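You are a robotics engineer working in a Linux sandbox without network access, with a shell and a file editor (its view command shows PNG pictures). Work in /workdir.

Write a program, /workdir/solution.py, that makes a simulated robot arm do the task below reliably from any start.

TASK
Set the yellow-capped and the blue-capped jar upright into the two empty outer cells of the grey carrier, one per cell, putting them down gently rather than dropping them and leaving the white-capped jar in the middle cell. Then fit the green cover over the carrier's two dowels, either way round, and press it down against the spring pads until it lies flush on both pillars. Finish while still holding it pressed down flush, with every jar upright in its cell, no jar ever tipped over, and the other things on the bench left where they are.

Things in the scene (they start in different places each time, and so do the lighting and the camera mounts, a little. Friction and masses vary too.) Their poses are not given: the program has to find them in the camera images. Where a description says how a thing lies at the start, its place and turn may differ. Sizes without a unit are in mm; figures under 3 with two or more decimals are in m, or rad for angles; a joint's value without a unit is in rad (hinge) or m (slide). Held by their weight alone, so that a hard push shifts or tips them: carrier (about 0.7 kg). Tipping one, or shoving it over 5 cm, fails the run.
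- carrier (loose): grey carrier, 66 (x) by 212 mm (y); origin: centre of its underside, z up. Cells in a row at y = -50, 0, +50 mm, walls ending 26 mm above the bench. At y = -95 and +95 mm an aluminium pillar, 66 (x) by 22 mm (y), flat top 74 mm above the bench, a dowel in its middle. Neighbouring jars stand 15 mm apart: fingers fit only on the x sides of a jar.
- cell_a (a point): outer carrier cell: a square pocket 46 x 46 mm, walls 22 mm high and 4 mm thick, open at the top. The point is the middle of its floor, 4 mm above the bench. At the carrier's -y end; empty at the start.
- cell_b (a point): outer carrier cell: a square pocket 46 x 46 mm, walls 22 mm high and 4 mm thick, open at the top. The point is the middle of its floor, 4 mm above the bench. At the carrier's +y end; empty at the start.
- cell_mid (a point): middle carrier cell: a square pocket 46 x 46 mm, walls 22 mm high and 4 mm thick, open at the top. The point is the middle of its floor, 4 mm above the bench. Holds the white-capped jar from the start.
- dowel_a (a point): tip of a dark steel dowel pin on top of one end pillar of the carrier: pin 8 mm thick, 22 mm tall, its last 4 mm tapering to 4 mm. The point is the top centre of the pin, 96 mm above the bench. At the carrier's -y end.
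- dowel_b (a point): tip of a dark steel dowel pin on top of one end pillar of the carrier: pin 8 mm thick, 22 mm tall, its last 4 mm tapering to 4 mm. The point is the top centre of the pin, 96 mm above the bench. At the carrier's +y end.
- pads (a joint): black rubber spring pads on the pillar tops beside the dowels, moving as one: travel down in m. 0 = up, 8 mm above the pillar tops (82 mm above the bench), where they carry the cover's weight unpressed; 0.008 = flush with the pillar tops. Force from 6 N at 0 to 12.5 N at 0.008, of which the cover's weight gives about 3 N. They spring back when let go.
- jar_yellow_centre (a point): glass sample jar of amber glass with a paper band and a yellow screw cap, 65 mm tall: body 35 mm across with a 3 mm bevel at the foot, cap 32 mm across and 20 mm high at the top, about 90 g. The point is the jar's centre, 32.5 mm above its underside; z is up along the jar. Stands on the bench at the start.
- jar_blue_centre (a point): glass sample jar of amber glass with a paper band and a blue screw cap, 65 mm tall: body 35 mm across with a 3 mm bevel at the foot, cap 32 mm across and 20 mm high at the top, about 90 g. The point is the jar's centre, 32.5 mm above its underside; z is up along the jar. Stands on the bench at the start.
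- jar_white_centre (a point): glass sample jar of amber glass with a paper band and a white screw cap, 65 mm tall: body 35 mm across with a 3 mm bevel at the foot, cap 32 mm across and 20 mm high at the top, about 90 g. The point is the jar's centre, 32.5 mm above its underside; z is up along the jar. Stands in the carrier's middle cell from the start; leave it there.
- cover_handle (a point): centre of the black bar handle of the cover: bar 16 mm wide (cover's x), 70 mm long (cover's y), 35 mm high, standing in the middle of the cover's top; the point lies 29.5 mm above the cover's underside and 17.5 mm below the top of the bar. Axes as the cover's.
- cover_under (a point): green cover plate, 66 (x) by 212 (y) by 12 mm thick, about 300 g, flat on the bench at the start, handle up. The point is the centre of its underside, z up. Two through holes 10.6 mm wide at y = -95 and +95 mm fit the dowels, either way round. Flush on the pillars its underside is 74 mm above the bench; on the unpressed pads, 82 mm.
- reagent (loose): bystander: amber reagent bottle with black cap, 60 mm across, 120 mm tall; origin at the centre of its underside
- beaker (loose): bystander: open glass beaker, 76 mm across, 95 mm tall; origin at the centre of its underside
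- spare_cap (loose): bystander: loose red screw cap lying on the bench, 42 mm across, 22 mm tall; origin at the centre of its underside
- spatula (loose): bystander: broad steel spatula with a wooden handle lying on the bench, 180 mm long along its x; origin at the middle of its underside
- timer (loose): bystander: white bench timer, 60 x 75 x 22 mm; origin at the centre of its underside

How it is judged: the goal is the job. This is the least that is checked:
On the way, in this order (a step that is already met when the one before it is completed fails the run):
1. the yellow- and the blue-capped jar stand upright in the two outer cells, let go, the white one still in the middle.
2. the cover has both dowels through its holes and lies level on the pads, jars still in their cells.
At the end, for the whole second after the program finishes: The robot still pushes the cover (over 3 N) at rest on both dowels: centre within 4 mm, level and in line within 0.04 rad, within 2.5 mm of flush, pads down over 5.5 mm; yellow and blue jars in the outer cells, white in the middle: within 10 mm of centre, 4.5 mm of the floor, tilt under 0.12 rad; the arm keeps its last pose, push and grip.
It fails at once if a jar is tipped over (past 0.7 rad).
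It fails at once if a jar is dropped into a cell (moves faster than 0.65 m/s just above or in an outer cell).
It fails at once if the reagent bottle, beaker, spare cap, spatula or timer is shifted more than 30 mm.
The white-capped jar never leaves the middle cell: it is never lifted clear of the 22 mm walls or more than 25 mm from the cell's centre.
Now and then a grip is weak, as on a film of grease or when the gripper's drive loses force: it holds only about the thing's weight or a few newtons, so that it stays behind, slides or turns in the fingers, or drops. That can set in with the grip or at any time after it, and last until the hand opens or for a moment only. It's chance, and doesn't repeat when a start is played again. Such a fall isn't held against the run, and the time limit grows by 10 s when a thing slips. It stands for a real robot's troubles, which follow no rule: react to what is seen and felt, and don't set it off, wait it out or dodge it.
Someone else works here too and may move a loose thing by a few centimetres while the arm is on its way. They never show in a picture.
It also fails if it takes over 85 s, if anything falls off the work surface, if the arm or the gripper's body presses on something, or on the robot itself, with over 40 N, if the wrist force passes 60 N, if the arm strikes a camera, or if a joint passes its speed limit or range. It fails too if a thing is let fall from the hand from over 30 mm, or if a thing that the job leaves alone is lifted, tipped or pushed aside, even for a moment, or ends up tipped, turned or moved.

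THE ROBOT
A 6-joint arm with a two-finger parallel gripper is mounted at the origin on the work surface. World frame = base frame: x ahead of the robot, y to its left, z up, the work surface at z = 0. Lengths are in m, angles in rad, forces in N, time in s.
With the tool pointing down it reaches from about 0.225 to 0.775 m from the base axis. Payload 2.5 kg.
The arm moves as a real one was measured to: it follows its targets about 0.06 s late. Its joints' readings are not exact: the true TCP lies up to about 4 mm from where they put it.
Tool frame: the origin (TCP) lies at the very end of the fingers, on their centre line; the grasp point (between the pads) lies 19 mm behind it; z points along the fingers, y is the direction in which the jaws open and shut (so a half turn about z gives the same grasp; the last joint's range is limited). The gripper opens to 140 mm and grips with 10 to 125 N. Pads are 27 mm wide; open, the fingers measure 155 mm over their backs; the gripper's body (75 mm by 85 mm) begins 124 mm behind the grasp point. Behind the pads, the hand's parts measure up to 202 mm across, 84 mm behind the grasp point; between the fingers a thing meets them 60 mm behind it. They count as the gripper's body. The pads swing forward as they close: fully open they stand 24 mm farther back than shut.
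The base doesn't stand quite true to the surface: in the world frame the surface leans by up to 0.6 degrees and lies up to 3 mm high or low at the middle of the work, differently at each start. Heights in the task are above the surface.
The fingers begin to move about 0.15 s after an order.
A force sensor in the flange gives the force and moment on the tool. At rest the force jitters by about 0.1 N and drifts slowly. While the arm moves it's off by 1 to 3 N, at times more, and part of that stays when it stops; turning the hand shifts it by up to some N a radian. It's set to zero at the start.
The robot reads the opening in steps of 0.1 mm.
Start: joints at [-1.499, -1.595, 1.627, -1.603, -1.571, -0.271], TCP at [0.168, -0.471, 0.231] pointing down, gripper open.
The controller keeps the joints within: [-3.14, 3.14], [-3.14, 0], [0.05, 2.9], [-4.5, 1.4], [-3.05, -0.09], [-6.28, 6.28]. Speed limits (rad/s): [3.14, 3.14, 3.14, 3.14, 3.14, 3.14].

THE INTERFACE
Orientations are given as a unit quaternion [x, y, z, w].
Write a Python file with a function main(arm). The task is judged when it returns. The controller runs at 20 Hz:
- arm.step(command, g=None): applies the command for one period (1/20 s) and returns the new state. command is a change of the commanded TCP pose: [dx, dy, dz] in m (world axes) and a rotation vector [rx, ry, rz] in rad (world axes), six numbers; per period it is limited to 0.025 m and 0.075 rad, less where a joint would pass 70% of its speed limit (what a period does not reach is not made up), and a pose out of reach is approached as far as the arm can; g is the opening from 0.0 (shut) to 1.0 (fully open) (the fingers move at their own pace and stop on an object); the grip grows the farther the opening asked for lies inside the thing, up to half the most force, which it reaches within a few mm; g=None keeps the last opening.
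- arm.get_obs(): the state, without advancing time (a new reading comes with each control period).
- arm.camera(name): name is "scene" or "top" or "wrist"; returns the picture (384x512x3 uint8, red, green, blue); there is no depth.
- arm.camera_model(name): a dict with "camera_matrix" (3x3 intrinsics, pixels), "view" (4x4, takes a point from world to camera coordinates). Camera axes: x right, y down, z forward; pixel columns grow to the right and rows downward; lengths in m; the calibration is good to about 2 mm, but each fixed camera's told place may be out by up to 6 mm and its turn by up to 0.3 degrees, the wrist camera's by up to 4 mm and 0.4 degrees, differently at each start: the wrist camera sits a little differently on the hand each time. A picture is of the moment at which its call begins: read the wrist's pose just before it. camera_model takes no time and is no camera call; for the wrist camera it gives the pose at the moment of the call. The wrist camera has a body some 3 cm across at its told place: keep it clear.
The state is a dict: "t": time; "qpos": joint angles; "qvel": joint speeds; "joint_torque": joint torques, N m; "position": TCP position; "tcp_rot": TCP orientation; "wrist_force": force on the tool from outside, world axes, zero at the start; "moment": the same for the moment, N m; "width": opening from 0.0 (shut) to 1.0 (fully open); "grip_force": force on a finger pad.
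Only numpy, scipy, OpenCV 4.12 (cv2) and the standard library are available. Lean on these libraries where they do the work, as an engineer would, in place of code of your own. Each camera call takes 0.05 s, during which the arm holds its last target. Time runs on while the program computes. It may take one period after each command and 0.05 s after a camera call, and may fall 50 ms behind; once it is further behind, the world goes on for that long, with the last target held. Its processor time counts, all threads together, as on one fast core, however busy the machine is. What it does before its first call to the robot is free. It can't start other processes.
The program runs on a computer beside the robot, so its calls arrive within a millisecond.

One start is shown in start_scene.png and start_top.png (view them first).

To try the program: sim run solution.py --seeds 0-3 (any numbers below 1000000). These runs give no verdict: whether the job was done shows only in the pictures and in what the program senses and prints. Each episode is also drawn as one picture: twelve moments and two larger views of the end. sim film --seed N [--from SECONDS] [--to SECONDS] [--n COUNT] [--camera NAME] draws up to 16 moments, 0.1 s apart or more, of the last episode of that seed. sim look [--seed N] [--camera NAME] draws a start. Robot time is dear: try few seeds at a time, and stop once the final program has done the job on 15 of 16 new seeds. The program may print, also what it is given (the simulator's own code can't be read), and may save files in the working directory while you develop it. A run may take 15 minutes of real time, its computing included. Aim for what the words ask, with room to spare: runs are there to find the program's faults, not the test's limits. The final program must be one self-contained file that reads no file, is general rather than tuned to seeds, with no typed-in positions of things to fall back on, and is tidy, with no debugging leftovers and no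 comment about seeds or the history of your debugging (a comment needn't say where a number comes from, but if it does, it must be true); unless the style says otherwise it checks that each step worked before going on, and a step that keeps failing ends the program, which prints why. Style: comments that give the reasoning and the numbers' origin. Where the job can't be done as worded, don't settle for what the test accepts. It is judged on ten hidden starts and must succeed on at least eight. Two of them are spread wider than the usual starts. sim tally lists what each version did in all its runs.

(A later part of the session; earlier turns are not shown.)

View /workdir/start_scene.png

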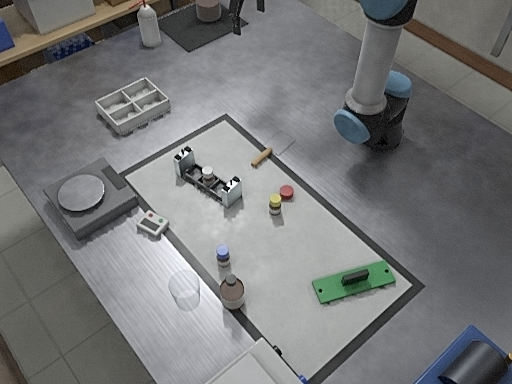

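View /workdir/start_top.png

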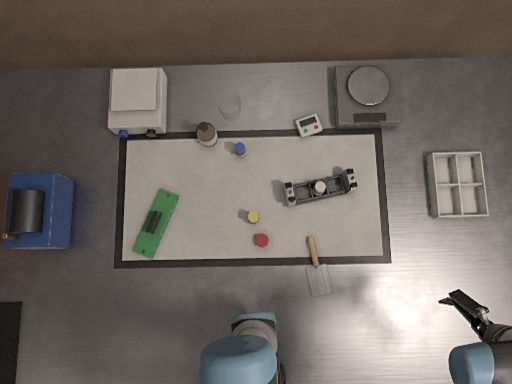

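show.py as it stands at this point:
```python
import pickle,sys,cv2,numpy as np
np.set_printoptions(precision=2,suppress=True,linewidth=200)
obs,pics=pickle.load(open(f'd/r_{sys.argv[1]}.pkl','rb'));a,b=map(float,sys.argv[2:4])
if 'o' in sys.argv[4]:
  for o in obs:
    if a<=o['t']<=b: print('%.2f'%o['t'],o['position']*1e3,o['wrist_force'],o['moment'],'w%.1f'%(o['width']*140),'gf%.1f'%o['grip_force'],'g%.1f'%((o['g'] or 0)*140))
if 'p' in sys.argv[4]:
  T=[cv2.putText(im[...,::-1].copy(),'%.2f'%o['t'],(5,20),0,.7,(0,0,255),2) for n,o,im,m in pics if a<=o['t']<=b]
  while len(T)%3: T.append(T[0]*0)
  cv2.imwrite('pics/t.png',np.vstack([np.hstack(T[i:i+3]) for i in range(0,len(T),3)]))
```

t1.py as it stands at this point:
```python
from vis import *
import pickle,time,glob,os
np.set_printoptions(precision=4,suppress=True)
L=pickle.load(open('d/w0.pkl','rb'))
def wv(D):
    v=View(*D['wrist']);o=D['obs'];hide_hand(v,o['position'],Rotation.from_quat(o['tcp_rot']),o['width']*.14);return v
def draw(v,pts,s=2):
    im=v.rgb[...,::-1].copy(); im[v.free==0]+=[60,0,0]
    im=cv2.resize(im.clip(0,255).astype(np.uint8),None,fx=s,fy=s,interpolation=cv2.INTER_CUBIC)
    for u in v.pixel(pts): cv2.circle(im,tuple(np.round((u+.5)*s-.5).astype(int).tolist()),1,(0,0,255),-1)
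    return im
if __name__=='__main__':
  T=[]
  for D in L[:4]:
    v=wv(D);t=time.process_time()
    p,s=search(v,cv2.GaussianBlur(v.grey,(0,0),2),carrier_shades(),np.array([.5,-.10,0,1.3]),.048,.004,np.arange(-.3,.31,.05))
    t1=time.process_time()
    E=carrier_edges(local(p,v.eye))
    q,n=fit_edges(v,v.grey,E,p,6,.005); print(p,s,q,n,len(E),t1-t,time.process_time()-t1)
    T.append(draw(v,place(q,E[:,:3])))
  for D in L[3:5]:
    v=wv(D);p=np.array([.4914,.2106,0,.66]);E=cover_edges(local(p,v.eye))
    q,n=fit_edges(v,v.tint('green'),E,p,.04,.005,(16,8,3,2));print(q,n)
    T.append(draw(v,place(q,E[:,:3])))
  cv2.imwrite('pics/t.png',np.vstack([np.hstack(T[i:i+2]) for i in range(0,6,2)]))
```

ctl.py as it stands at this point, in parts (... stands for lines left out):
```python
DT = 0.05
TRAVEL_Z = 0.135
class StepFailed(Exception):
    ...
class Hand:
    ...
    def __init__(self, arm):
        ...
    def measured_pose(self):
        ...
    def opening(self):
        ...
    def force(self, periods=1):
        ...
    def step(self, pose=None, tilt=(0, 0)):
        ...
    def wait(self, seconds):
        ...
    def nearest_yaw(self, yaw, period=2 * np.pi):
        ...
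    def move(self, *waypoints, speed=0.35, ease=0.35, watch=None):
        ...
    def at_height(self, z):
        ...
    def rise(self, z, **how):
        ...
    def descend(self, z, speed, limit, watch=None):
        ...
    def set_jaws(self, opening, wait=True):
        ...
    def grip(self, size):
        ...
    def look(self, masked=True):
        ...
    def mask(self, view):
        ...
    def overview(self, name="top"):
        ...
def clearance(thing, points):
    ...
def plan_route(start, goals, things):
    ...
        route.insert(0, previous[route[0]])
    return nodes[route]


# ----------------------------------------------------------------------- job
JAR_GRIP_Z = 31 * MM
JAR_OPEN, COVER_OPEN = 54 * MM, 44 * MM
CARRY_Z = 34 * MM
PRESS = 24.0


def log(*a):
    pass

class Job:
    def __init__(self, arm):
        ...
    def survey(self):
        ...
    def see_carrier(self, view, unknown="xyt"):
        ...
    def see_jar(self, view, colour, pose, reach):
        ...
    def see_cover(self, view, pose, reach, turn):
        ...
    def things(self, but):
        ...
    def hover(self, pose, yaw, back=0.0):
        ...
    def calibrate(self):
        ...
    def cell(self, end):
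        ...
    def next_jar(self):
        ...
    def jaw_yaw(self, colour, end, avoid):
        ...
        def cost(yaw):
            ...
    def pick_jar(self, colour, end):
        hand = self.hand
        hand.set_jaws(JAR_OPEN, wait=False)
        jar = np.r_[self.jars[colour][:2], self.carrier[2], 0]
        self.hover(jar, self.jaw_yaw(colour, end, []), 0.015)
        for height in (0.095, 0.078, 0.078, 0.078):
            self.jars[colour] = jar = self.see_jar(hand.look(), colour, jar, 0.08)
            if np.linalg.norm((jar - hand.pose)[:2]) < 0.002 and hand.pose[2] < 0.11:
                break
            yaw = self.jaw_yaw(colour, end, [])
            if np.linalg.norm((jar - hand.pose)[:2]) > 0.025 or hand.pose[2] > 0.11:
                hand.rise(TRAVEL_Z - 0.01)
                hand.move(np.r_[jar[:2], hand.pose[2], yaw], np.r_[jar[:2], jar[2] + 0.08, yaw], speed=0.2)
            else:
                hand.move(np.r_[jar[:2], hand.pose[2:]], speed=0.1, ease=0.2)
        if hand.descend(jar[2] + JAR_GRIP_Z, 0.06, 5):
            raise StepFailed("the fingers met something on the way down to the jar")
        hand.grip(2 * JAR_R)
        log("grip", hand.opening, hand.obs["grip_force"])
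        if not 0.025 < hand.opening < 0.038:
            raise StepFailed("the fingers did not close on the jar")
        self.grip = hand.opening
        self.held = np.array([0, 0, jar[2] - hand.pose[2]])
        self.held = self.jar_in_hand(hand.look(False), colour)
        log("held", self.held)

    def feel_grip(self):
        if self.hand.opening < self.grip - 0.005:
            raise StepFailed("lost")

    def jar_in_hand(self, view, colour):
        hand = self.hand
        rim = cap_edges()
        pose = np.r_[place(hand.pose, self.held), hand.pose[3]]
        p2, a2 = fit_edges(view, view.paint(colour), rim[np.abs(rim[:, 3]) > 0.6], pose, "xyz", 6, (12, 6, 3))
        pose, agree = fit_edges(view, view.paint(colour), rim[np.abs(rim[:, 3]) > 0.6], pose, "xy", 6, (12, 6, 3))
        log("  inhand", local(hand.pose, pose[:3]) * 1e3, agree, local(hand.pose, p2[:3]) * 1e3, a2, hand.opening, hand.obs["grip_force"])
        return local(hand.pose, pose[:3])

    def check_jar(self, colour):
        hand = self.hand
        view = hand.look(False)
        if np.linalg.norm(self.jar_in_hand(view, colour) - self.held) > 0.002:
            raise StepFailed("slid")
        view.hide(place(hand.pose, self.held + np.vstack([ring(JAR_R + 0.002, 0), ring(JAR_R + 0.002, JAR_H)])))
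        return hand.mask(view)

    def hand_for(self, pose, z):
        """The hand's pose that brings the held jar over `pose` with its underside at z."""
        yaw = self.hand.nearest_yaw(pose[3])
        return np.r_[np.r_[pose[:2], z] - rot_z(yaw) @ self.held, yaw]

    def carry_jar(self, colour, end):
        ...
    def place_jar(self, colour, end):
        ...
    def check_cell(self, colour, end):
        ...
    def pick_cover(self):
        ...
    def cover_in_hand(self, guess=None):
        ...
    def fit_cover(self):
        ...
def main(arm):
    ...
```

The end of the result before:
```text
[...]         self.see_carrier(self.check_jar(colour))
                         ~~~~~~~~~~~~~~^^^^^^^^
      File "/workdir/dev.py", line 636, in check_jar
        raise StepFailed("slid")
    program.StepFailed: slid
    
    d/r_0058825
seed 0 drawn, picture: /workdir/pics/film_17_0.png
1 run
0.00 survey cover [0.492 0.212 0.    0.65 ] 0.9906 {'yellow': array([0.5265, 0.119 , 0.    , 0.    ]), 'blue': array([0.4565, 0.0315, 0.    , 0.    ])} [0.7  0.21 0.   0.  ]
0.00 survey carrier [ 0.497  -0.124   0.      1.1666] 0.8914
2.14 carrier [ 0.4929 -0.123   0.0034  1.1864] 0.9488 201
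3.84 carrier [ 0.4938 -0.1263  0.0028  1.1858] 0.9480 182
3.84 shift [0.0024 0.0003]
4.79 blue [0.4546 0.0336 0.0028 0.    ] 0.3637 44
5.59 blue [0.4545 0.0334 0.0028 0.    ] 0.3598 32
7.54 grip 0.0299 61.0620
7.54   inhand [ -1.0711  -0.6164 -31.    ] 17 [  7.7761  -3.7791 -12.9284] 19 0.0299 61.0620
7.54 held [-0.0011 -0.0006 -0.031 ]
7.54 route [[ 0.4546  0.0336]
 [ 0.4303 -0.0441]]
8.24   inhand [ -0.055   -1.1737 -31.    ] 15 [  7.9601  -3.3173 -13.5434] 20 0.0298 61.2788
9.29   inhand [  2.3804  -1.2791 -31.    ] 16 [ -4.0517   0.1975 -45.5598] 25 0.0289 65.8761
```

```bash
cd /workdir; python3 show.py 0058825 6.7 10 o; python3 -c "
import pickle,cv2,numpy as np
o,p=pickle.load(open('d/r_0058825.pkl','rb'))
cv2.imwrite('pics/t.png',np.hstack([cv2.resize(x[2][170:320,150:300,::-1],None,fx=4,fy=4,interpolation=2) for x in p[-3:]]))"
```

View /workdir/pics/t.png

```text
6.74 [454.62  33.62  33.73] [ -4.81 -10.31  -0.  ] [-0.34  0.16  0.11] w53.9 gf0.0 g50.9
6.79 [454.64  33.62  33.76] [ -4.75 -10.4   -0.03] [-0.34  0.17  0.11] w53.9 gf0.0 g47.9
6.84 [454.64  33.62  33.76] [ -5.   -10.3   -0.15] [-0.33  0.18  0.11] w53.9 gf0.0 g44.9
6.89 [454.64  33.62  33.77] [ -4.78 -10.62   0.27] [-0.34  0.18  0.11] w51.1 gf0.0 g41.9
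6.94 [454.63  33.62  33.77] [ -4.89 -10.36  -0.11] [-0.34  0.17  0.11] w48.1 gf0.0 g38.9
6.99 [454.64  33.62  33.77] [ -4.59 -10.28   0.07] [-0.34  0.17  0.11] w45.1 gf0.0 g35.9
7.04 [454.64  33.61  33.77] [ -4.88 -10.19   0.06] [-0.33  0.18  0.12] w42.1 gf0.0 g32.9
7.09 [454.64  33.62  33.77] [ -5.11 -10.25  -0.21] [-0.33  0.17  0.11] w39.1 gf0.0 g29.9
7.14 [454.63  33.62  33.77] [ -4.85 -10.45   0.04] [-0.33  0.19  0.11] w36.0 gf0.0 g26.9
7.19 [454.74  33.6   33.87] [ -4.7  -10.26   2.53] [-0.3   0.31  0.12] w33.4 gf12.3 g23.9
7.24 [454.95  33.54  34.09] [ -4.88 -10.16   4.9 ] [-0.3   0.46  0.11] w31.5 gf38.6 g20.9
7.29 [455.09  33.51  34.25] [-5.58 -9.93  7.33] [-0.3   0.54  0.1 ] w29.9 gf61.0 g19.0
7.34 [455.09  33.51  34.25] [ -5.26 -10.44   7.63] [-0.3   0.5   0.11] w29.9 gf61.1 g19.0
7.39 [455.09  33.51  34.25] [ -5.26 -10.36   7.69] [-0.31  0.49  0.11] w29.9 gf61.1 g19.0
7.44 [455.09  33.51  34.25] [ -5.38 -10.33   7.59] [-0.31  0.48  0.1 ] w29.9 gf61.1 g19.0
7.49 [455.09  33.51  34.25] [ -5.23 -10.26   7.64] [-0.31  0.49  0.11] w29.9 gf61.1 g19.0
7.54 [455.09  33.51  34.25] [-5.09 -9.78  7.8 ] [-0.31  0.49  0.11] w29.9 gf61.1 g19.0
7.64 [455.03  33.53  34.3 ] [ -3.54 -10.41   2.94] [-0.39 -0.07  0.11] w29.8 gf61.1 g19.0
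7.69 [454.66  33.61  34.59] [ -4.3  -10.16  -1.97] [-0.33  0.18  0.11] w29.8 gf61.3 g19.0
7.74 [454.37  33.67  36.12] [ -4.62 -10.2   -2.37] [-0.33  0.17  0.11] w29.8 gf61.3 g19.0
7.79 [454.31  33.68  39.29] [ -4.5  -10.33  -2.35] [-0.33  0.15  0.11] w29.8 gf61.3 g19.0
7.84 [454.38  33.67  43.67] [ -4.3  -10.79  -1.36] [-0.35  0.15  0.12] w29.8 gf61.3 g19.0
7.89 [454.49  33.65  48.57] [ -4.17 -10.58  -1.49] [-0.36  0.14  0.11] w29.8 gf61.3 g19.0
7.94 [454.55  33.64  53.49] [ -5.18 -11.04  -1.4 ] [-0.37  0.16  0.12] w29.8 gf61.3 g19.0
7.99 [454.6   33.63  58.31] [ -5.14 -11.43  -1.45] [-0.36  0.15  0.12] w29.8 gf61.3 g19.0
8.04 [454.69  33.61  62.63] [ -4.19 -10.26  -0.98] [-0.34  0.12  0.11] w29.8 gf61.3 g19.0
8.09 [454.79  33.59  65.77] [ -4.51 -10.21  -0.27] [-0.34  0.14  0.11] w29.8 gf61.3 g19.0
8.14 [454.82  33.59  67.41] [ -4.81 -10.77  -0.4 ] [-0.34  0.15  0.12] w29.8 gf61.3 g19.0
8.19 [454.76  33.6   67.87] [ -4.54 -10.91  -0.95] [-0.36  0.15  0.12] w29.8 gf61.3 g19.0
8.24 [454.67  33.62  67.84] [ -4.91 -11.11  -1.11] [-0.36  0.17  0.11] w29.8 gf61.3 g19.0
8.34 [454.57  33.56  67.72] [ -5.07 -11.03  -0.69] [-0.36  0.17  0.13] w29.8 gf61.3 g19.0
8.39 [454.49  33.34  67.71] [ -5.15 -10.94  -0.98] [-0.31  0.16  0.12] w29.8 gf61.3 g19.0
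8.44 [454.22  32.54  67.7 ] [ -5.05 -10.43  -1.13] [-0.28  0.14  0.11] w29.8 gf61.3 g19.0
8.49 [453.64  30.7   67.7 ] [-4.21 -9.85 -1.09] [-0.23  0.12  0.12] w29.8 gf61.1 g19.0
8.54 [452.6   27.49  67.67] [-4.41 -9.17 -1.06] [-0.19  0.12  0.11] w32.4 gf24.8 g19.0
8.59 [451.13  22.74  67.67] [-4.53 -9.82 -1.87] [-0.22  0.12  0.11] w33.5 gf10.8 g19.0
8.64 [449.23  16.65  67.68] [ -5.2  -10.33  -0.84] [-0.22  0.21  0.11] w28.9 gf66.2 g19.0
8.69 [447.03   9.56  67.69] [ -5.23 -10.14  -1.13] [-0.28  0.16  0.11] w28.9 gf65.9 g19.0
8.74 [444.66   1.96  67.69] [-4.85 -9.85 -1.07] [-0.3   0.17  0.12] w28.9 gf65.9 g19.0
8.79 [442.22  -5.83  67.69] [-4.96 -9.8  -1.47] [-0.32  0.19  0.11] w28.9 gf65.9 g19.0
8.84 [439.81 -13.61  67.7 ] [-5.87 -9.73 -1.35] [-0.32  0.2   0.11] w28.9 gf65.9 g19.0
8.89 [437.46 -21.16  67.7 ] [ -6.3  -10.4   -1.19] [-0.35  0.22  0.11] w28.9 gf65.9 g19.0
8.94 [435.28 -28.12  67.71] [ -7.29 -10.58  -1.3 ] [-0.38  0.26  0.11] w28.9 gf65.9 g19.0
8.99 [433.47 -34.07  67.74] [ -6.31 -10.42  -0.25] [-0.41  0.23  0.11] w28.9 gf65.9 g19.0
9.04 [432.06 -38.62  67.74] [ -6.54 -10.23  -1.15] [-0.42  0.25  0.11] w28.9 gf65.9 g19.0
9.09 [431.07 -41.64  67.71] [ -6.84 -10.01  -0.98] [-0.41  0.24  0.11] w28.9 gf65.9 g19.0
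9.14 [430.54 -43.32  67.7 ] [-5.98 -9.47 -0.98] [-0.38  0.23  0.1 ] w28.9 gf65.9 g19.0
9.19 [430.32 -44.    67.71] [-6.14 -9.99 -0.68] [-0.35  0.23  0.1 ] w28.9 gf65.9 g19.0
9.24 [430.26 -44.16  67.7 ] [-6.32 -9.32 -0.77] [-0.31  0.23  0.11] w28.9 gf65.9 g19.0
9.29 [430.26 -44.14  67.7 ] [-5.87 -9.3  -0.86] [-0.29  0.21  0.11] w28.9 gf65.9 g19.0
```

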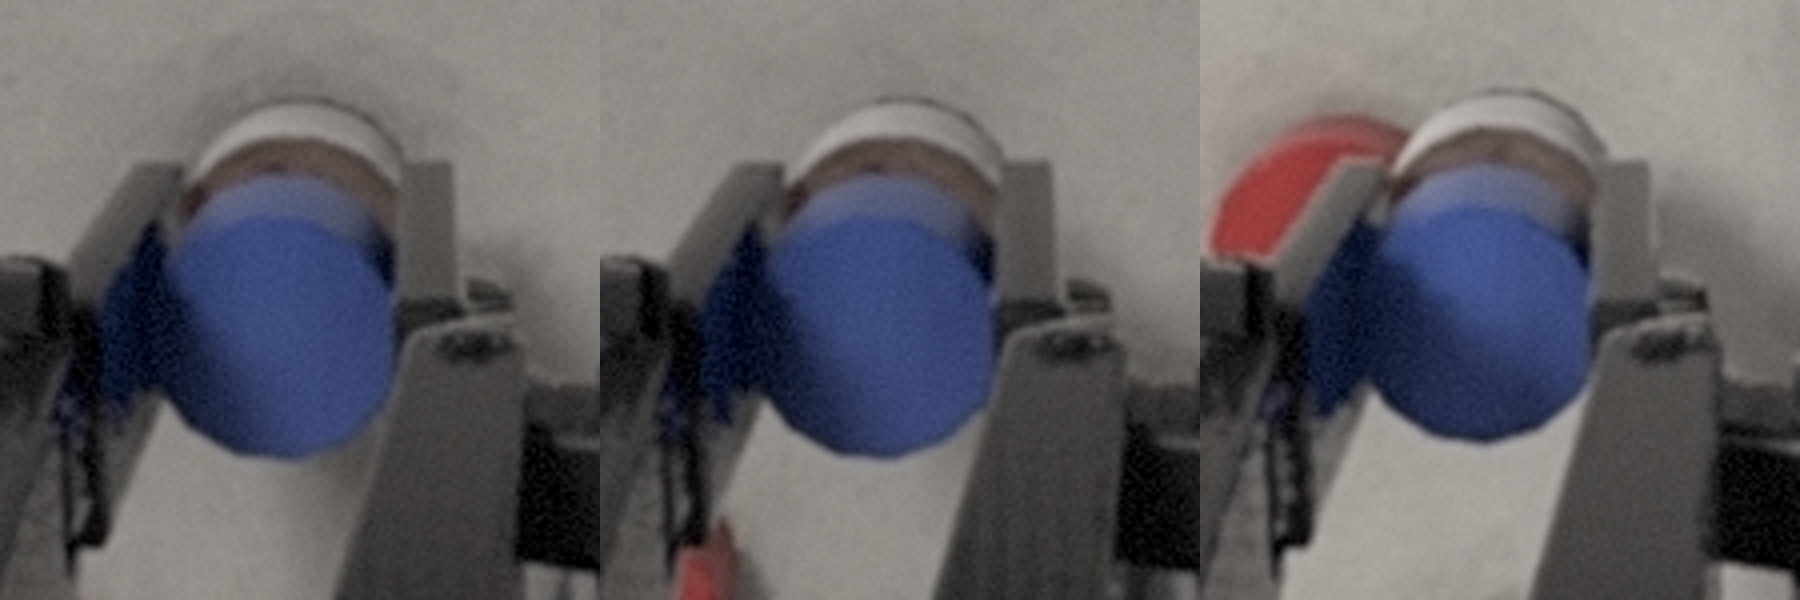

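```bash
cd /workdir; python3 - <<'E'
s=open('ctl.py').read()
a=s.index('    def jar_in_hand');b=s.index('    def hand_for')
s=s[:a]+'''    def jar_in_hand(self, view, colour, unknown):
        hand = self.hand
        rim = cap_edges()
        pose = np.r_[place(hand.pose, self.held), hand.pose[3]]
        pose, agree = fit_edges(view, view.paint(colour), rim[rim[:, 3] > 0.75], pose, unknown, 5, (14, 6, 3))
        log("  inhand", local(hand.pose, pose[:3]) * 1e3, agree, hand.opening, hand.obs["grip_force"])
        return local(hand.pose, pose[:3])

    def check_jar(self, colour):
        hand = self.hand
        view = hand.look(False)
        self.held = self.jar_in_hand(view, colour, "z")
        view.hide(place(hand.pose, self.held + np.vstack([ring(JAR_R + 0.002, 0), ring(JAR_R + 0.002, JAR_H)])))
        return hand.mask(view)

'''+s[b:]
s=s.replace("self.jar_in_hand(hand.look(False), colour)",'self.jar_in_hand(hand.look(False), colour, "xy")').replace("CARRY_Z = 34","CARRY_Z = 39")
open('ctl.py','w').write(s)
E
cat vis.py ctl.py wrapdev.py > dev.py; sim run dev.py --seeds 0-1; cat $(ls -tr d/r_*.txt|tail -2)
```

```text
seed 0: ran (44.54 s, 0.39 s of it while the program computed)
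  peaks (forces smoothed over 0.04 s; joint_speed as a share of its limit): {'wrist_N': 22.53, 'joint_speed': 0.48}
  printed:
    d/r_0058825
seed 1: ran (44.38 s, 0.38 s of it while the program computed)
  peaks (forces smoothed over 0.04 s; joint_speed as a share of its limit): {'wrist_N': 24.55, 'joint_speed': 0.5}
  printed:
    d/r_0069701
seed 0 drawn, picture: /workdir/pics/film_19_0.png
seed 1 drawn, picture: /workdir/pics/film_19_1.png
2 run
0.00 survey cover [0.512 0.176 0.    1.55 ] 0.9906 {'yellow': array([ 0.5015, -0.0235,  0.    ,  0.    ]), 'blue': array([0.629, 0.104, 0.   , 0.   ])} [0.7525 0.22   0.     0.    ]
0.00 survey carrier [ 0.62  -0.06   0.     1.915] 0.8779
2.73 carrier [ 0.6324 -0.068  -0.0012  1.9307] 0.9262 194
4.38 carrier [ 0.6273 -0.0683 -0.001   1.9304] 0.9417 198
4.38 shift [0.0018 0.0032]
5.38 blue [ 0.6367  0.1007 -0.001   0.    ] 0.2964 42
6.18 blue [ 0.6367  0.1006 -0.001   0.    ] 0.2992 29
8.13 grip 0.0299 61.4529
8.13   inhand [ -0.3422  -0.4696 -31.    ] 11 0.0299 61.4529
8.13 held [-0.0003 -0.0005 -0.031 ]
8.13 route [[0.6367 0.1007]
 [0.6501 0.1045]
 [0.6963 0.0129]]
8.88   inhand [ -0.3422  -0.4696 -31.543 ] 10 0.0298 61.2790
10.08   inhand [ -0.3422  -0.4696 -31.8466] 11 0.0298 61.2793
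10.08 carrier [ 0.629  -0.0657 -0.001   1.9331] 0.7374 58
11.33   inhand [ -0.3422  -0.4696 -30.9706] 11 0.0298 61.2822
11.33 carrier [ 0.6293 -0.0661 -0.001   1.9274] 0.9019 78
11.33 place err [ 0.0005 -0.0003 -0.0359 -0.0056]
13.18 touch True 0.0007
14.98 carrier [ 0.6296 -0.0656 -0.0009  1.9303] 0.9253 172
14.98 blue [ 0.6118 -0.0198  0.0031  0.    ] 0.2641 48
14.98 in cell [-0.0008  0.0006  0.    ]
18.68 yellow [ 0.5126 -0.0273 -0.0009  0.    ] 0.2864 48
19.58 yellow [ 0.5123 -0.0275 -0.0009  0.    ] 0.2971 48
21.53 grip 0.0300 61.3758
21.53   inhand [  0.1016  -0.0422 -31.    ] 11 0.0300 61.3758
21.53 held [ 0.0001 -0.     -0.031 ]
21.53 route [[ 0.5126 -0.0273]
 [ 0.563  -0.1441]]
22.28   inhand [  0.1016  -0.0422 -30.7602] 11 0.0299 61.2594
23.78   inhand [  0.1016  -0.0422 -31.37  ] 11 0.0299 61.2568
23.78 carrier [ 0.63   -0.0667 -0.0009  1.9362] 0.7144 70
25.03   inhand [  0.1016  -0.0422 -30.116 ] 11 0.0299 61.2656
25.03 carrier [ 0.634  -0.0663 -0.0009  1.8893] 0.8833 60
25.03 place err [ 0.0018 -0.0003 -0.0363 -0.047 ]
26.88 touch True 0.0005
28.68 carrier [ 0.6302 -0.0657 -0.0007  1.9305] 0.9423 156
28.68 yellow [ 0.65   -0.1123  0.0033  0.    ] 0.2467 48
28.68 in cell [0.0006 0.0022 0.    ]
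29.93 cover [0.5214 0.1712 0.0002 1.5671] 0.9947 191
30.93 cover [ 0.5216  0.1701 -0.0014  1.5665] 0.9980 109
32.58 plate True 0.0003
33.38 grip 0.0140 60.9056
33.38 cover [ 0.5215  0.1697 -0.0014 -1.5738] 0.9960 96
33.38   held [ 0.0015  0.0001 -0.0146] 0.0006
34.13 cover [ 0.5213  0.1696  0.013  -1.5737] 0.9993 101
34.13   held [ 0.0015 -0.0001 -0.0152] 0.0007
36.68 cover [ 0.7413  0.0083  0.1244 -1.2105] 0.9805 104
36.68   held [ 0.0013 -0.0001 -0.0151] 0.0006
36.68 carrier [ 0.6295 -0.0654 -0.0007  1.9314] 0.7845 140
36.68   diff [-0.0005 -0.0005  0.    ] 0.0009
37.33 cover [ 0.7036 -0.0058  0.1252 -1.2096] 0.9630 91
37.33   held [ 0.0011 -0.0003 -0.0143] 0.0015
37.33 carrier [ 0.6296 -0.0656 -0.0007  1.933 ] 0.8377 112
37.33   diff [-0.0003 -0.0005  0.    ] 0.0025
38.48 cover [ 0.5402 -0.0675  0.1241 -1.2115] 0.9965 95
38.48   held [ 0.0011 -0.0001 -0.0145] -0.0004
38.48 carrier [ 0.6333 -0.0649 -0.0007  1.8995] 0.7151 68
38.48   diff [0.0003 0.0033 0.    ] -0.0310
39.53 cover [ 0.6301 -0.0659  0.0987 -1.2103] 0.9985 103
39.53   held [ 0.0013 -0.0002 -0.0161] 0.0004
39.78 99.39 -0.33 [ 0.0002 -0.2633  0.043 ] [0. 0. 0.]
39.83 98.69 0.25 [-0.0708 -0.3493  0.23  ] [ 0.0045 -0.0014 -0.005 ]
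39.88 97.99 0.38 [ 0.1002 -0.8622  0.1565] [-0.0001 -0.0069 -0.01  ]
39.93 97.29 0.35 [ 0.5903 -0.0968  0.2426] [0.0086 0.0024 0.0081]
39.98 96.59 0.32 [ 0.3541 -0.212  -0.2254] [ 0.0051 -0.0023 -0.0018]
40.03 95.89 0.32 [ 0.7804  0.6277 -0.3092] [0.0094 0.0023 0.0137]
40.08 95.19 0.31 [ 1.0449 -0.4173 -0.075 ] [ 0.0053 -0.0059  0.0013]
40.13 94.49 0.31 [-0.0343  0.2072  0.0933] [ 0.0019  0.0037 -0.0023]
40.18 93.79 0.31 [ 0.3407  0.2292 -0.1772] [ 0.0118 -0.0018  0.0058]
40.23 93.09 0.31 [-0.466  -0.1522  0.5445] [-0.0004 -0.0053 -0.0131]
40.28 92.39 0.31 [-0.2733 -0.2047 -0.439 ] [ 0.0022  0.012  -0.0048]
40.33 91.69 0.31 [ 0.0137 -0.3429 -0.496 ] [ 0.0073  0.0053 -0.0009]
40.38 90.99 0.30 [-0.3783 -0.0486  0.6715] [0.0003 0.003  0.008 ]
40.43 90.29 0.30 [-0.1704  0.209  -0.0066] [ 0.0074 -0.0034 -0.0054]
40.48 89.59 0.31 [ 0.0508  0.0738 -0.1251] [0.0056 0.0038 0.0008]
40.53 88.89 0.31 [-0.0572  0.3441 -0.0743] [0.0073 0.0056 0.007 ]
40.58 88.19 0.31 [ 0.6735  0.7706 -0.3379] [0.0068 0.0013 0.0194]
40.63 87.49 0.32 [0.5483 0.5611 0.2575] [ 0.009  -0.0069  0.0121]
40.68 86.79 0.31 [0.3754 0.4257 0.1161] [ 0.0074 -0.0068 -0.0006]
40.73 86.09 0.31 [ 0.5819  0.0833 -0.4427] [0.0086 0.0032 0.0013]
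40.78 85.39 0.31 [-0.0784  0.47   -0.4385] [0.0109 0.0087 0.0135]
40.83 84.69 0.31 [-0.1729  0.5377 -0.3616] [ 0.0019 -0.0018  0.0139]
40.88 83.99 0.30 [-0.0696  0.3091  0.2923] [ 0.0036 -0.002   0.0069]
40.93 83.29 0.31 [ 0.5498  0.2879 -0.0334] [ 0.0088 -0.0025  0.0131]
40.98 82.59 0.31 [0.8782 0.5128 0.2199] [ 0.003  -0.007   0.0115]
41.03 81.89 0.31 [ 0.7427  0.7745 -0.0688] [0.0114 0.0006 0.0101]
41.08 81.19 0.32 [0.6837 0.4949 0.024 ] [ 0.0068 -0.0046  0.009 ]
41.13 80.49 0.31 [0.5018 0.499  0.0298] [0.0133 0.0018 0.0175]
41.18 79.79 0.31 [0.6164 0.5791 0.0256] [ 0.0034 -0.0008  0.0119]
41.23 79.09 0.34 [-1.0564 -1.6088  5.5834] [-0.5775  0.3648  0.0059]
41.28 78.39 0.61 [-1.9252 -2.0857  6.935 ] [-0.8656  0.5601  0.0004]
41.33 77.69 0.72 [-2.0035 -2.856   7.0928] [-0.9413  0.6017 -0.0053]
41.38 76.99 0.79 [-1.9011 -3.6584  7.8043] [-1.0177  0.6374 -0.0116]
41.43 76.29 0.84 [-2.5464 -4.0451  8.0745] [-1.0822  0.6847 -0.0161]
41.48 75.59 0.88 [-2.4049 -4.3246  8.8209] [-1.1529  0.7399 -0.0154]
41.53 74.89 0.92 [-3.0675 -3.8099  9.0263] [-1.2204  0.7836 -0.0136]
41.58 74.19 0.96 [-2.5892 -4.4695  9.5074] [-1.2928  0.8474 -0.0223]
41.63 73.49 1.00 [-2.426  -4.308   9.6419] [-1.375  0.888 -0.029]
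41.68 72.79 1.03 [-3.0189 -5.0838 10.6829] [-1.4512  0.938  -0.0296]
41.73 72.59 0.66 [-2.6989 -4.7346 10.9067] [-1.4162  0.8966 -0.0168]
41.78 72.39 0.60 [-2.569 -4.922 11.832] [-1.5078  0.9543 -0.0157]
41.83 72.19 0.63 [-2.7012 -4.9517 11.5261] [-1.5585  0.9977 -0.0161]
41.88 71.99 0.66 [-2.3806 -5.0446 11.5557] [-1.5886  1.0103 -0.0282]
41.93 71.79 0.67 [-3.0843 -4.8776 11.7316] [-1.6066  1.0275 -0.0179]
41.98 71.59 0.69 [-2.9893 -4.7465 11.8137] [-1.6331  1.0407 -0.0171]
42.03 71.39 0.70 [-3.3675 -4.6092 11.7698] [-1.6552  1.0663 -0.0269]
42.08 71.19 0.70 [-3.146  -4.9316 12.1454] [-1.6731  1.073  -0.0234]
42.13 70.99 0.72 [-3.1585 -5.1856 12.5106] [-1.7     1.0799 -0.0261]
42.18 70.79 0.73 [-3.1285 -5.2152 12.5656] [-1.7206  1.0953 -0.0177]
42.23 70.59 0.79 [-2.6549 -4.8484 13.9186] [-1.5131  0.9857  0.0121]
42.28 70.39 0.96 [-3.3167 -5.3669 16.121 ] [-1.7474  1.1904 -0.0062]
42.33 70.19 1.12 [-3.8928 -5.5937 18.1548] [-1.9035  1.2953 -0.011 ]
42.38 69.99 1.29 [-4.2804 -5.854  20.2325] [-2.0308  1.4039 -0.0064]
42.43 69.79 1.46 [-4.4632 -6.5567 21.8728] [-2.1715  1.5166 -0.013 ]
42.48 69.59 1.63 [-5.1946 -7.0818 23.7123] [-2.313   1.6367 -0.0166]
42.53 69.39 1.80 [-5.3111 -7.1737 25.2017] [-2.4518  1.7454 -0.0199]
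43.03 [-8.7618  2.4658 25.1575] [ 0.7629  2.8984 -0.0229]
43.03 cover [ 0.6308 -0.066   0.0714 -1.2107] 0.9899 96
43.03   held [ 0.0015  0.0004 -0.0134] 0.0000
0.00 survey cover [0.492 0.212 0.    0.65 ] 0.9906 {'yellow': array([0.5265, 0.119 , 0.    , 0.    ]), 'blue': array([0.4565, 0.0315, 0.    , 0.    ])} [0.7  0.21 0.   0.  ]
0.00 survey carrier [ 0.497  -0.124   0.      1.1666] 0.8914
2.19 carrier [ 0.4929 -0.123   0.0035  1.1855] 0.9485 198
3.89 carrier [ 0.4938 -0.1263  0.0027  1.1857] 0.9483 179
3.89 shift [0.0024 0.0003]
4.84 blue [0.4545 0.0336 0.0027 0.    ] 0.3634 47
5.64 blue [0.4545 0.0335 0.0027 0.    ] 0.3577 32
7.59 grip 0.0299 61.0628
7.59   inhand [ -0.4597  -1.7845 -31.    ] 11 0.0299 61.0628
7.59 held [-0.0005 -0.0018 -0.031 ]
7.59 route [[ 0.4545  0.0336]
 [ 0.4303 -0.0441]]
8.34   inhand [ -0.4597  -1.7845 -31.8999] 10 0.0298 61.2739
9.39   inhand [ -0.4597  -1.7845 -32.125 ] 7 0.0298 61.2786
9.39 carrier [ 0.4944 -0.1243  0.0027  1.1727] 0.9059 88
10.59   inhand [ -0.4597  -1.7845 -32.438 ] 7 0.0298 61.2833
10.59 carrier [ 0.4946 -0.1247  0.0027  1.1839] 0.9319 76
10.59 place err [-0.0003 -0.0002 -0.0347  0.0112]
12.59 touch True -0.0016
14.39 carrier [ 0.4949 -0.1243  0.0025  1.1853] 0.9384 153
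14.39 blue [ 0.5124 -0.0778  0.0065  0.    ] 0.3008 48
14.39 in cell [-0.0003  0.0012  0.    ]
17.29 yellow [0.5214 0.1199 0.0025 0.    ] 0.2994 48
18.09 yellow [0.5213 0.1196 0.0025 0.    ] 0.2896 45
20.04 grip 0.0299 61.4075
20.04   inhand [  0.3919  -0.3143 -31.    ] 11 0.0299 61.4075
20.04 held [ 0.0004 -0.0003 -0.031 ]
20.04 route [[ 0.5214  0.1199]
 [ 0.6252 -0.0131]
 [ 0.5595 -0.2044]]
20.79   inhand [  0.3919  -0.3143 -31.8116] 11 0.0299 61.2746
23.44   inhand [  0.3919  -0.3143 -32.0888] 11 0.0299 61.2765
23.44 carrier [ 0.4932 -0.1261  0.0025  1.183 ] 0.8542 71
24.69   inhand [  0.3919  -0.3143 -30.9883] 11 0.0299 61.2782
24.69 carrier [ 0.4966 -0.1283  0.0025  1.1401] 0.9186 51
24.69 place err [ 0.0015 -0.0014 -0.0361 -0.0429]
26.69 touch True -0.0011
28.49 carrier [ 0.4943 -0.1243  0.0036  1.1843] 0.9235 151
28.49 yellow [ 0.4758 -0.1728  0.0076  0.    ] 0.2865 48
28.49 in cell [0.0019 0.0012 0.    ]
29.89 cover [0.4875 0.2142 0.0048 0.6611] 0.9980 172
30.84 cover [0.4873 0.2138 0.005  0.6619] 0.9985 119
32.49 plate True 0.0001
33.29 grip 0.0140 61.2320
33.29 cover [ 0.4866  0.2143  0.0034 -2.479 ] 0.9997 95
33.29   held [ 0.0006 -0.0007 -0.0142] 0.0015
34.04 cover [ 0.4863  0.2142  0.0176 -2.4787] 0.9994 92
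34.04   held [ 0.001  -0.0008 -0.015 ] 0.0017
37.04 cover [ 0.6259 -0.1454  0.1276 -1.9564] 0.9909 96
37.04   held [ 0.001  -0.0009 -0.016 ] 0.0009
37.04 carrier [ 0.4942 -0.1249  0.0036  1.1875] 0.7339 116
37.04   diff [0.0006 0.0002 0.    ] 0.0032
37.69 cover [ 0.5889 -0.1301  0.1297 -1.9565] 0.9543 102
37.69   held [ 0.0007 -0.001  -0.0149] 0.0007
37.69 carrier [ 0.4942 -0.1245  0.0036  1.1855] 0.8138 103
37.69   diff [ 0.0002 -0.0001  0.    ] 0.0012
38.84 cover [ 0.427  -0.0644  0.1296 -1.9567] 0.9853 99
38.84   held [ 0.0006 -0.001  -0.0138] 0.0005
38.84 carrier [ 0.4991 -0.1262  0.0036  1.1278] 0.7632 75
38.84   diff [-0.0001  0.0051  0.    ] -0.0566
39.89 cover [ 0.4941 -0.1246  0.1026 -1.9565] 0.9950 104
39.89   held [ 0.0009 -0.001  -0.0158] 0.0012
40.14 98.99 -0.31 [0.082  0.0827 0.0767] [0. 0. 0.]
40.19 98.29 0.27 [-0.1105  0.2873  0.6595] [0.0126 0.0064 0.0067]
40.24 97.59 0.40 [0.6186 0.147  0.2649] [ 0.0177 -0.0267 -0.0027]
40.29 96.89 0.37 [ 0.1323 -0.5228  0.2137] [ 0.0008 -0.0117  0.0002]
40.34 96.19 0.35 [ 0.5391 -0.0788  0.0387] [-0.0008 -0.0083 -0.0001]
40.39 95.49 0.33 [ 0.1907 -0.3739  0.2147] [ 0.0048 -0.004  -0.0007]
40.44 94.79 0.34 [ 0.1435 -0.704   0.5025] [-0.0235  0.0094 -0.0031]
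40.49 94.09 0.33 [ 0.0341 -0.1624  0.1175] [-0.009   0.0022  0.0098]
40.54 93.39 0.34 [ 0.1339 -0.0055  0.3706] [ 0.0056  0.0031 -0.0001]
40.59 92.69 0.33 [-0.2663  0.0016  0.0518] [0.011  0.0129 0.01  ]
40.64 91.99 0.33 [-0.2689 -0.271   0.6145] [0.0057 0.0075 0.0068]
40.69 91.29 0.33 [ 0.1515 -0.2041  0.845 ] [0.0083 0.0075 0.0082]
40.74 90.59 0.34 [ 0.2579 -0.4794  0.4864] [-0.0126 -0.0092  0.0005]
40.79 89.89 0.34 [ 0.0016 -0.4379 -0.0291] [-0.0184 -0.003   0.0072]
40.84 89.19 0.33 [ 0.2764 -0.8271  0.126 ] [-0.0128 -0.0044 -0.0026]
40.89 88.49 0.33 [-0.0306 -1.0618  0.5672] [-0.0258 -0.0077 -0.0122]
40.94 87.79 0.34 [ 0.5763 -1.0818  0.5404] [-0.0225 -0.0204 -0.0069]
40.99 87.09 0.34 [ 0.7067 -0.3711  0.3412] [-0.0008 -0.0199  0.0062]
41.04 86.39 0.34 [ 0.1208 -0.5633  0.5257] [-0.0009 -0.0066 -0.0191]
41.09 85.69 0.34 [ 0.7337 -0.1405  0.5278] [ 0.0021 -0.0024 -0.0033]
41.14 84.99 0.33 [0.242  0.1015 0.1715] [ 0.0241 -0.0107  0.0105]
41.19 84.29 0.33 [ 0.3326  0.4232 -0.4871] [ 0.0163 -0.0029 -0.0069]
41.24 83.59 0.33 [0.0822 0.3314 0.0142] [ 0.0067 -0.0091 -0.0036]
41.29 82.89 0.34 [0.5041 0.1954 0.2646] [ 0.0191 -0.0165  0.0122]
41.34 82.19 0.33 [-0.0197  0.4313 -0.367 ] [ 0.0195 -0.0006 -0.0058]
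41.39 81.49 0.34 [0.1813 0.2126 0.0553] [ 0.0051 -0.0074 -0.0055]
41.44 80.79 0.34 [-0.1187 -0.1097 -0.0052] [ 0.0033 -0.0007  0.0096]
41.49 80.09 0.33 [ 0.0051 -0.4292 -0.3875] [-0.0146  0.0036 -0.0063]
41.54 79.39 0.33 [-0.0763 -0.3647  0.2445] [-0.014   0.0148  0.0059]
41.59 78.69 0.33 [ 0.9824 -0.4543  1.1485] [-0.0813 -0.0917  0.0003]
41.64 77.99 0.52 [ 0.648  -3.386   6.2151] [-0.9516  0.0108 -0.0062]
41.69 77.29 0.62 [ 0.3621 -3.9738  6.7928] [-1.0449  0.0341 -0.0166]
41.74 76.59 0.67 [ 0.3418 -3.6439  7.2395] [-1.1012  0.0231 -0.0178]
41.79 75.89 0.71 [ 0.7265 -4.0975  7.8126] [-1.1688  0.0343 -0.0265]
41.84 75.19 0.74 [ 0.9374 -4.2221  8.1262] [-1.2287  0.0369 -0.0213]
41.89 74.49 0.77 [ 0.2669 -4.3973  8.8154] [-1.2788  0.0628 -0.0149]
41.94 73.79 0.81 [ 0.9726 -3.7875  9.4163] [-1.3273  0.0595 -0.0158]
41.99 73.09 0.84 [ 0.5222 -4.3673  9.9983] [-1.3966  0.0634 -0.0164]
42.04 72.39 0.87 [ 0.6778 -4.6231  9.9316] [-1.4756  0.0724 -0.0198]
42.09 71.69 0.90 [ 0.4549 -4.4665 10.2402] [-1.5113  0.0878 -0.0136]
42.14 71.49 0.52 [ 0.4755 -4.8882 10.4161] [-1.5391  0.0849 -0.0204]
42.19 71.29 0.46 [ 0.3482 -4.5257 10.8565] [-1.5418  0.1025 -0.0247]
42.24 71.09 0.49 [ 0.2923 -4.6812 11.081 ] [-1.5844  0.108  -0.019 ]
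42.29 70.89 0.51 [ 0.6398 -4.92   11.5561] [-1.612   0.0976 -0.0287]
42.34 70.69 0.53 [ 0.9903 -5.0075 11.7287] [-1.5951  0.0818 -0.0255]
42.39 70.49 0.58 [ 0.499  -4.5046 11.9425] [-1.3799  0.0965 -0.0117]
42.44 70.29 0.60 [ 0.6937 -4.5088 12.3975] [-1.3999  0.11   -0.0108]
42.49 70.09 0.67 [ 0.563  -5.1879 15.7177] [-1.6058  0.1326 -0.0149]
42.54 69.89 0.84 [ 0.3694 -7.0151 18.7444] [-2.1196  0.1406 -0.0194]
42.59 69.69 0.98 [ 0.4228 -6.1025 20.0848] [-1.9062  0.1451 -0.0138]
42.64 69.49 1.14 [ 0.5173 -6.6366 22.0052] [-2.0516  0.1781 -0.0145]
42.69 69.29 1.31 [ 0.0265 -6.9426 24.5529] [-2.2272  0.197  -0.0102]
43.19 [-6.3268  2.633  24.5306] [ 1.0154  1.9728 -0.0155]
43.19 cover [ 0.495  -0.1249  0.075  -1.9577] 0.9934 95
43.19   held [ 0.0008 -0.     -0.0138] 0.0001
```

View /workdir/pics/film_19_1.png

```bash
cd /workdir; cat > t5.py <<'E'
from t1 import *
fs=sorted(glob.glob('d/s_*'),key=os.path.getmtime);T=[]
def beaker(views,centre,reach,F1,F2,sig,clear):
    step=3*MM; R=.037
    circle = disc(R / step + 0.5, R / step - 0.5).astype(np.float32)
    span = np.arange(len(circle)) - len(circle) // 2
    radial = np.exp(2j * np.arctan2(span[:, None], span)) * circle / circle.sum()
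    score=0;S=[]
    for view in views:
        grey = cv2.GaussianBlur(np.log(view.grey + 10), (0, 0), sig)
        for z in (.093, 0.003):
            points = plan(centre, reach, step, z)
            flat = view.sample(grey, view.pixel(points))
            slope = (cv2.Sobel(flat, -1, 1, 0) + 1j * cv2.Sobel(flat, -1, 0, 1)) / 8
            faint = cv2.dilate(np.abs(slope), disc(2)) < F1
            d = faint * slope ** 2 / (np.abs(slope) ** 2 + F2 ** 2)
            d = d - (cv2.blur(d.real,(9,9))+1j*cv2.blur(d.imag,(9,9)))
            S.append(cv2.filter2D(d.real, -1, radial.real) + cv2.filter2D(d.imag, -1, radial.imag))
    score=sum(cv2.dilate(S[i]+.6*S[i+1],disc(2)) for i in range(0,len(S),2))
    return points.reshape(-1,3),(score*in_reach(points,.08)*clear(points)).ravel()
for f in fs:
    D=pickle.load(open(f,'rb'));v=View(*D['top']);sc=View(*D['scene']);C=[.5,0]
    K=[(find_spot(v,c,r,z,C,.42)[0],r) for c,r,z in(('yellow',.016,.06),('blue',.016,.06),('red',.021,.02))]+[(find_bottle(v,C,.42),.03)]
    tb,tc=find_spot(v,'red',.005,.022,C,.42);K.append((tb,.02));print('timer',tb[:2],round(tc,2),end=' ')
    clear=lambda P:np.all([np.linalg.norm((P-k)[...,:2],axis=-1)>r+.03 for k,r in K],0)
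    for F in((.06,.003,.7),(.1,.004,.7),(.06,.006,.5)):
      sh,S=beaker([v,sc],C,.4,*F,clear); i=S.argmax(); far=np.linalg.norm(sh-sh[i],axis=1)>.05
      print('  |',sh[i][:2].round(2),S[i].round(2),sh[far][S[far].argmax()][:2].round(2),S[far].max().round(2),end=' ')
    print()
E
python3 t5.py
```

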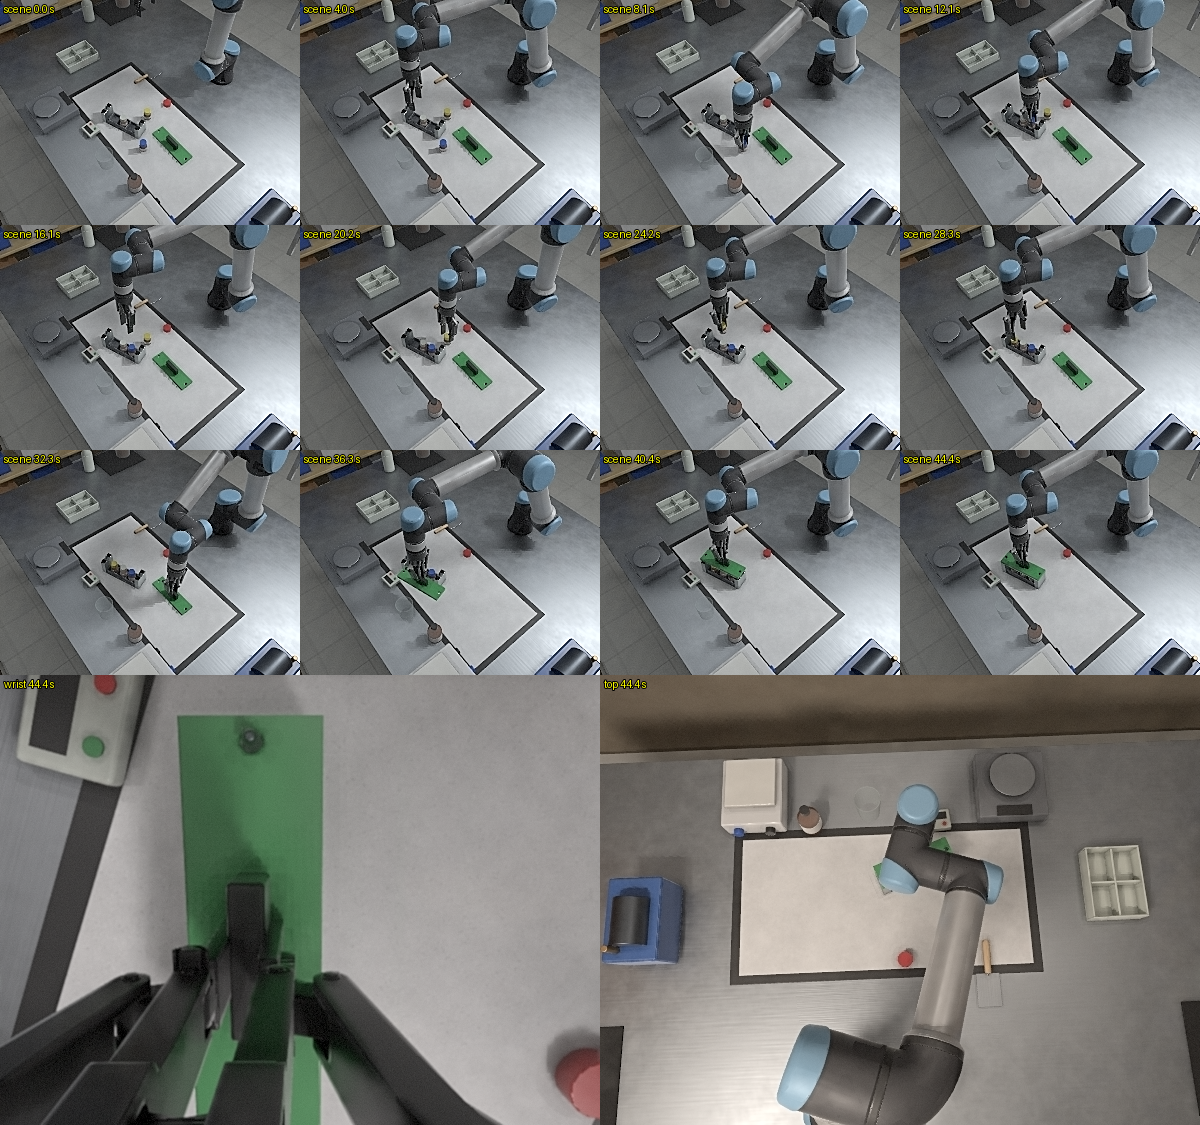

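```text
timer [ 0.3975 -0.045 ] 0.14   | [0.81 0.02] 0.6 [ 0.12 -0.22] 0.55   | [0.81 0.02] 0.63 [ 0.24 -0.17] 0.54   | [ 0.24 -0.03] 0.48 [0.25 0.04] 0.47 
timer [ 0.3675 -0.025 ] 0.17   | [0.81 0.06] 0.71 [ 0.22 -0.05] 0.58   | [0.81 0.06] 0.71 [ 0.22 -0.05] 0.55   | [0.81 0.06] 0.62 [ 0.27 -0.05] 0.54 
timer [ 0.7175 -0.1725] 0.11   | [0.2  0.12] 0.63 [0.25 0.22] 0.57   | [0.76 0.02] 0.62 [0.2  0.12] 0.57   | [0.2  0.12] 0.47 [0.25 0.22] 0.43 
timer [ 0.39  -0.065] 0.13   | [0.15 0.4 ] 0.59 [0.16 0.32] 0.58   | [0.77 0.04] 0.61 [0.15 0.4 ] 0.54   | [0.77 0.04] 0.48 [0.15 0.4 ] 0.48 
timer [ 0.3925 -0.0425] 0.17   | [0.8  0.02] 0.63 [ 0.28 -0.2 ] 0.59   | [0.79 0.03] 0.62 [ 0.28 -0.2 ] 0.57   | [0.8  0.03] 0.56 [ 0.18 -0.3 ] 0.51 
timer [ 0.36   -0.0175] 0.11   | [ 0.21 -0.32] 0.58 [0.78 0.01] 0.55   | [0.78 0.01] 0.73 [ 0.21 -0.32] 0.54   | [ 0.21 -0.32] 0.47 [0.2  0.11] 0.46 
timer [ 0.39  -0.045] 0.13   | [ 0.21 -0.35] 0.62 [ 0.2  -0.14] 0.57   | [0.76 0.02] 0.58 [ 0.21 -0.35] 0.57   | [ 0.21 -0.35] 0.5 [ 0.2  -0.14] 0.45 
timer [ 0.425  -0.0325] 0.14   | [0.78 0.03] 0.66 [0.29 0.3 ] 0.6   | [0.78 0.03] 0.67 [0.29 0.3 ] 0.55   | [0.78 0.03] 0.56 [0.29 0.3 ] 0.48 
timer [ 0.3525 -0.0625] 0.14   | [0.23 0.02] 0.57 [0.26 0.29] 0.55   | [ 0.74 -0.01] 0.55 [0.41 0.03] 0.53   | [0.26 0.29] 0.52 [0.41 0.03] 0.47 
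timer [ 0.355  -0.0675] 0.14   | [ 0.56 -0.09] 0.54 [ 0.27 -0.2 ] 0.52   | [ 0.74 -0.  ] 0.6 [0.33 0.11] 0.51   | [ 0.74 -0.  ] 0.45 [ 0.56 -0.09] 0.43 
timer [ 0.3575 -0.0675] 0.13   | [0.77 0.03] 0.68 [ 0.1  -0.29] 0.61   | [0.78 0.03] 0.79 [ 0.1  -0.29] 0.55   | [0.77 0.03] 0.57 [ 0.27 -0.2 ] 0.49 
timer [ 0.3925 -0.025 ] 0.16   | [0.27 0.39] 0.72 [ 0.24 -0.08] 0.59   | [0.27 0.39] 0.66 [0.77 0.08] 0.58   | [0.27 0.38] 0.57 [ 0.24 -0.08] 0.52
```

```bash
cd /workdir; sed -i "s/'red',.005,.022/'green',.005,.022/; s/for F in((.06,.003,.7),(.1,.004,.7),(.06,.006,.5))/for F in((.15,.004,.7),(9,.004,.7),(.2,.003,.6))/" t5.py; python3 t5.py
```

```text
timer [ 0.78   -0.1375] 0.08   | [0.81 0.02] 0.6 [0.2  0.12] 0.55   | [0.81 0.02] 0.63 [ 0.48 -0.14] 0.61   | [0.81 0.02] 0.62 [0.2  0.11] 0.58 
timer [ 0.7475 -0.12  ] 0.07   | [0.81 0.06] 0.73 [ 0.22 -0.05] 0.53   | [0.81 0.06] 0.8 [0.6  0.01] 0.74   | [0.81 0.06] 0.76 [ 0.22 -0.05] 0.6 
timer [ 0.705 -0.14 ] 0.09   | [0.76 0.02] 0.67 [0.2  0.12] 0.57   | [0.76 0.01] 0.78 [ 0.51 -0.31] 0.6   | [0.76 0.01] 0.72 [0.2  0.12] 0.63 
timer [0.53 0.36] 0.09   | [0.77 0.04] 0.7 [0.78 0.12] 0.55   | [0.77 0.05] 0.82 [ 0.49 -0.26] 0.64   | [0.77 0.05] 0.68 [0.78 0.12] 0.6 
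timer [ 0.6975 -0.075 ] 0.07   | [0.8  0.03] 0.66 [ 0.28 -0.2 ] 0.57   | [0.79 0.03] 0.79 [ 0.56 -0.19] 0.79   | [0.8  0.03] 0.73 [ 0.28 -0.2 ] 0.59 
timer [ 0.7675 -0.1075] 0.07   | [0.78 0.01] 0.75 [ 0.29 -0.21] 0.55   | [0.78 0.01] 0.76 [ 0.67 -0.23] 0.73   | [0.78 0.01] 0.76 [ 0.21 -0.32] 0.56 
timer [0.575  0.3475] 0.07   | [0.76 0.02] 0.61 [ 0.21 -0.35] 0.57   | [0.76 0.02] 0.82 [ 0.53 -0.24] 0.62   | [ 0.21 -0.35] 0.64 [0.76 0.02] 0.59 
timer [ 0.7475 -0.08  ] 0.05   | [0.78 0.03] 0.75 [0.29 0.3 ] 0.55   | [0.78 0.03] 0.73 [ 0.57 -0.35] 0.66   | [0.78 0.03] 0.81 [0.29 0.3 ] 0.59 
timer [ 0.7075 -0.1625] 0.07   | [ 0.75 -0.01] 0.58 [0.41 0.03] 0.54   | [ 0.75 -0.01] 0.75 [ 0.49 -0.06] 0.63   | [ 0.75 -0.01] 0.71 [0.41 0.03] 0.59 
timer [ 0.735 -0.16 ] 0.07   | [ 0.74 -0.  ] 0.69 [0.83 0.21] 0.54   | [ 0.74 -0.01] 0.71 [0.51 0.22] 0.61   | [ 0.74 -0.  ] 0.7 [0.83 0.21] 0.58 
timer [ 0.75 -0.13] 0.07   | [0.78 0.03] 0.75 [ 0.45 -0.23] 0.56   | [0.77 0.03] 0.86 [ 0.32 -0.14] 0.67   | [0.77 0.03] 0.79 [ 0.1  -0.29] 0.6 
timer [ 0.755  -0.1375] 0.07   | [0.27 0.39] 0.66 [0.77 0.08] 0.61   | [0.77 0.08] 0.73 [0.29 0.02] 0.67   | [0.27 0.39] 0.71 [0.77 0.08] 0.69
```

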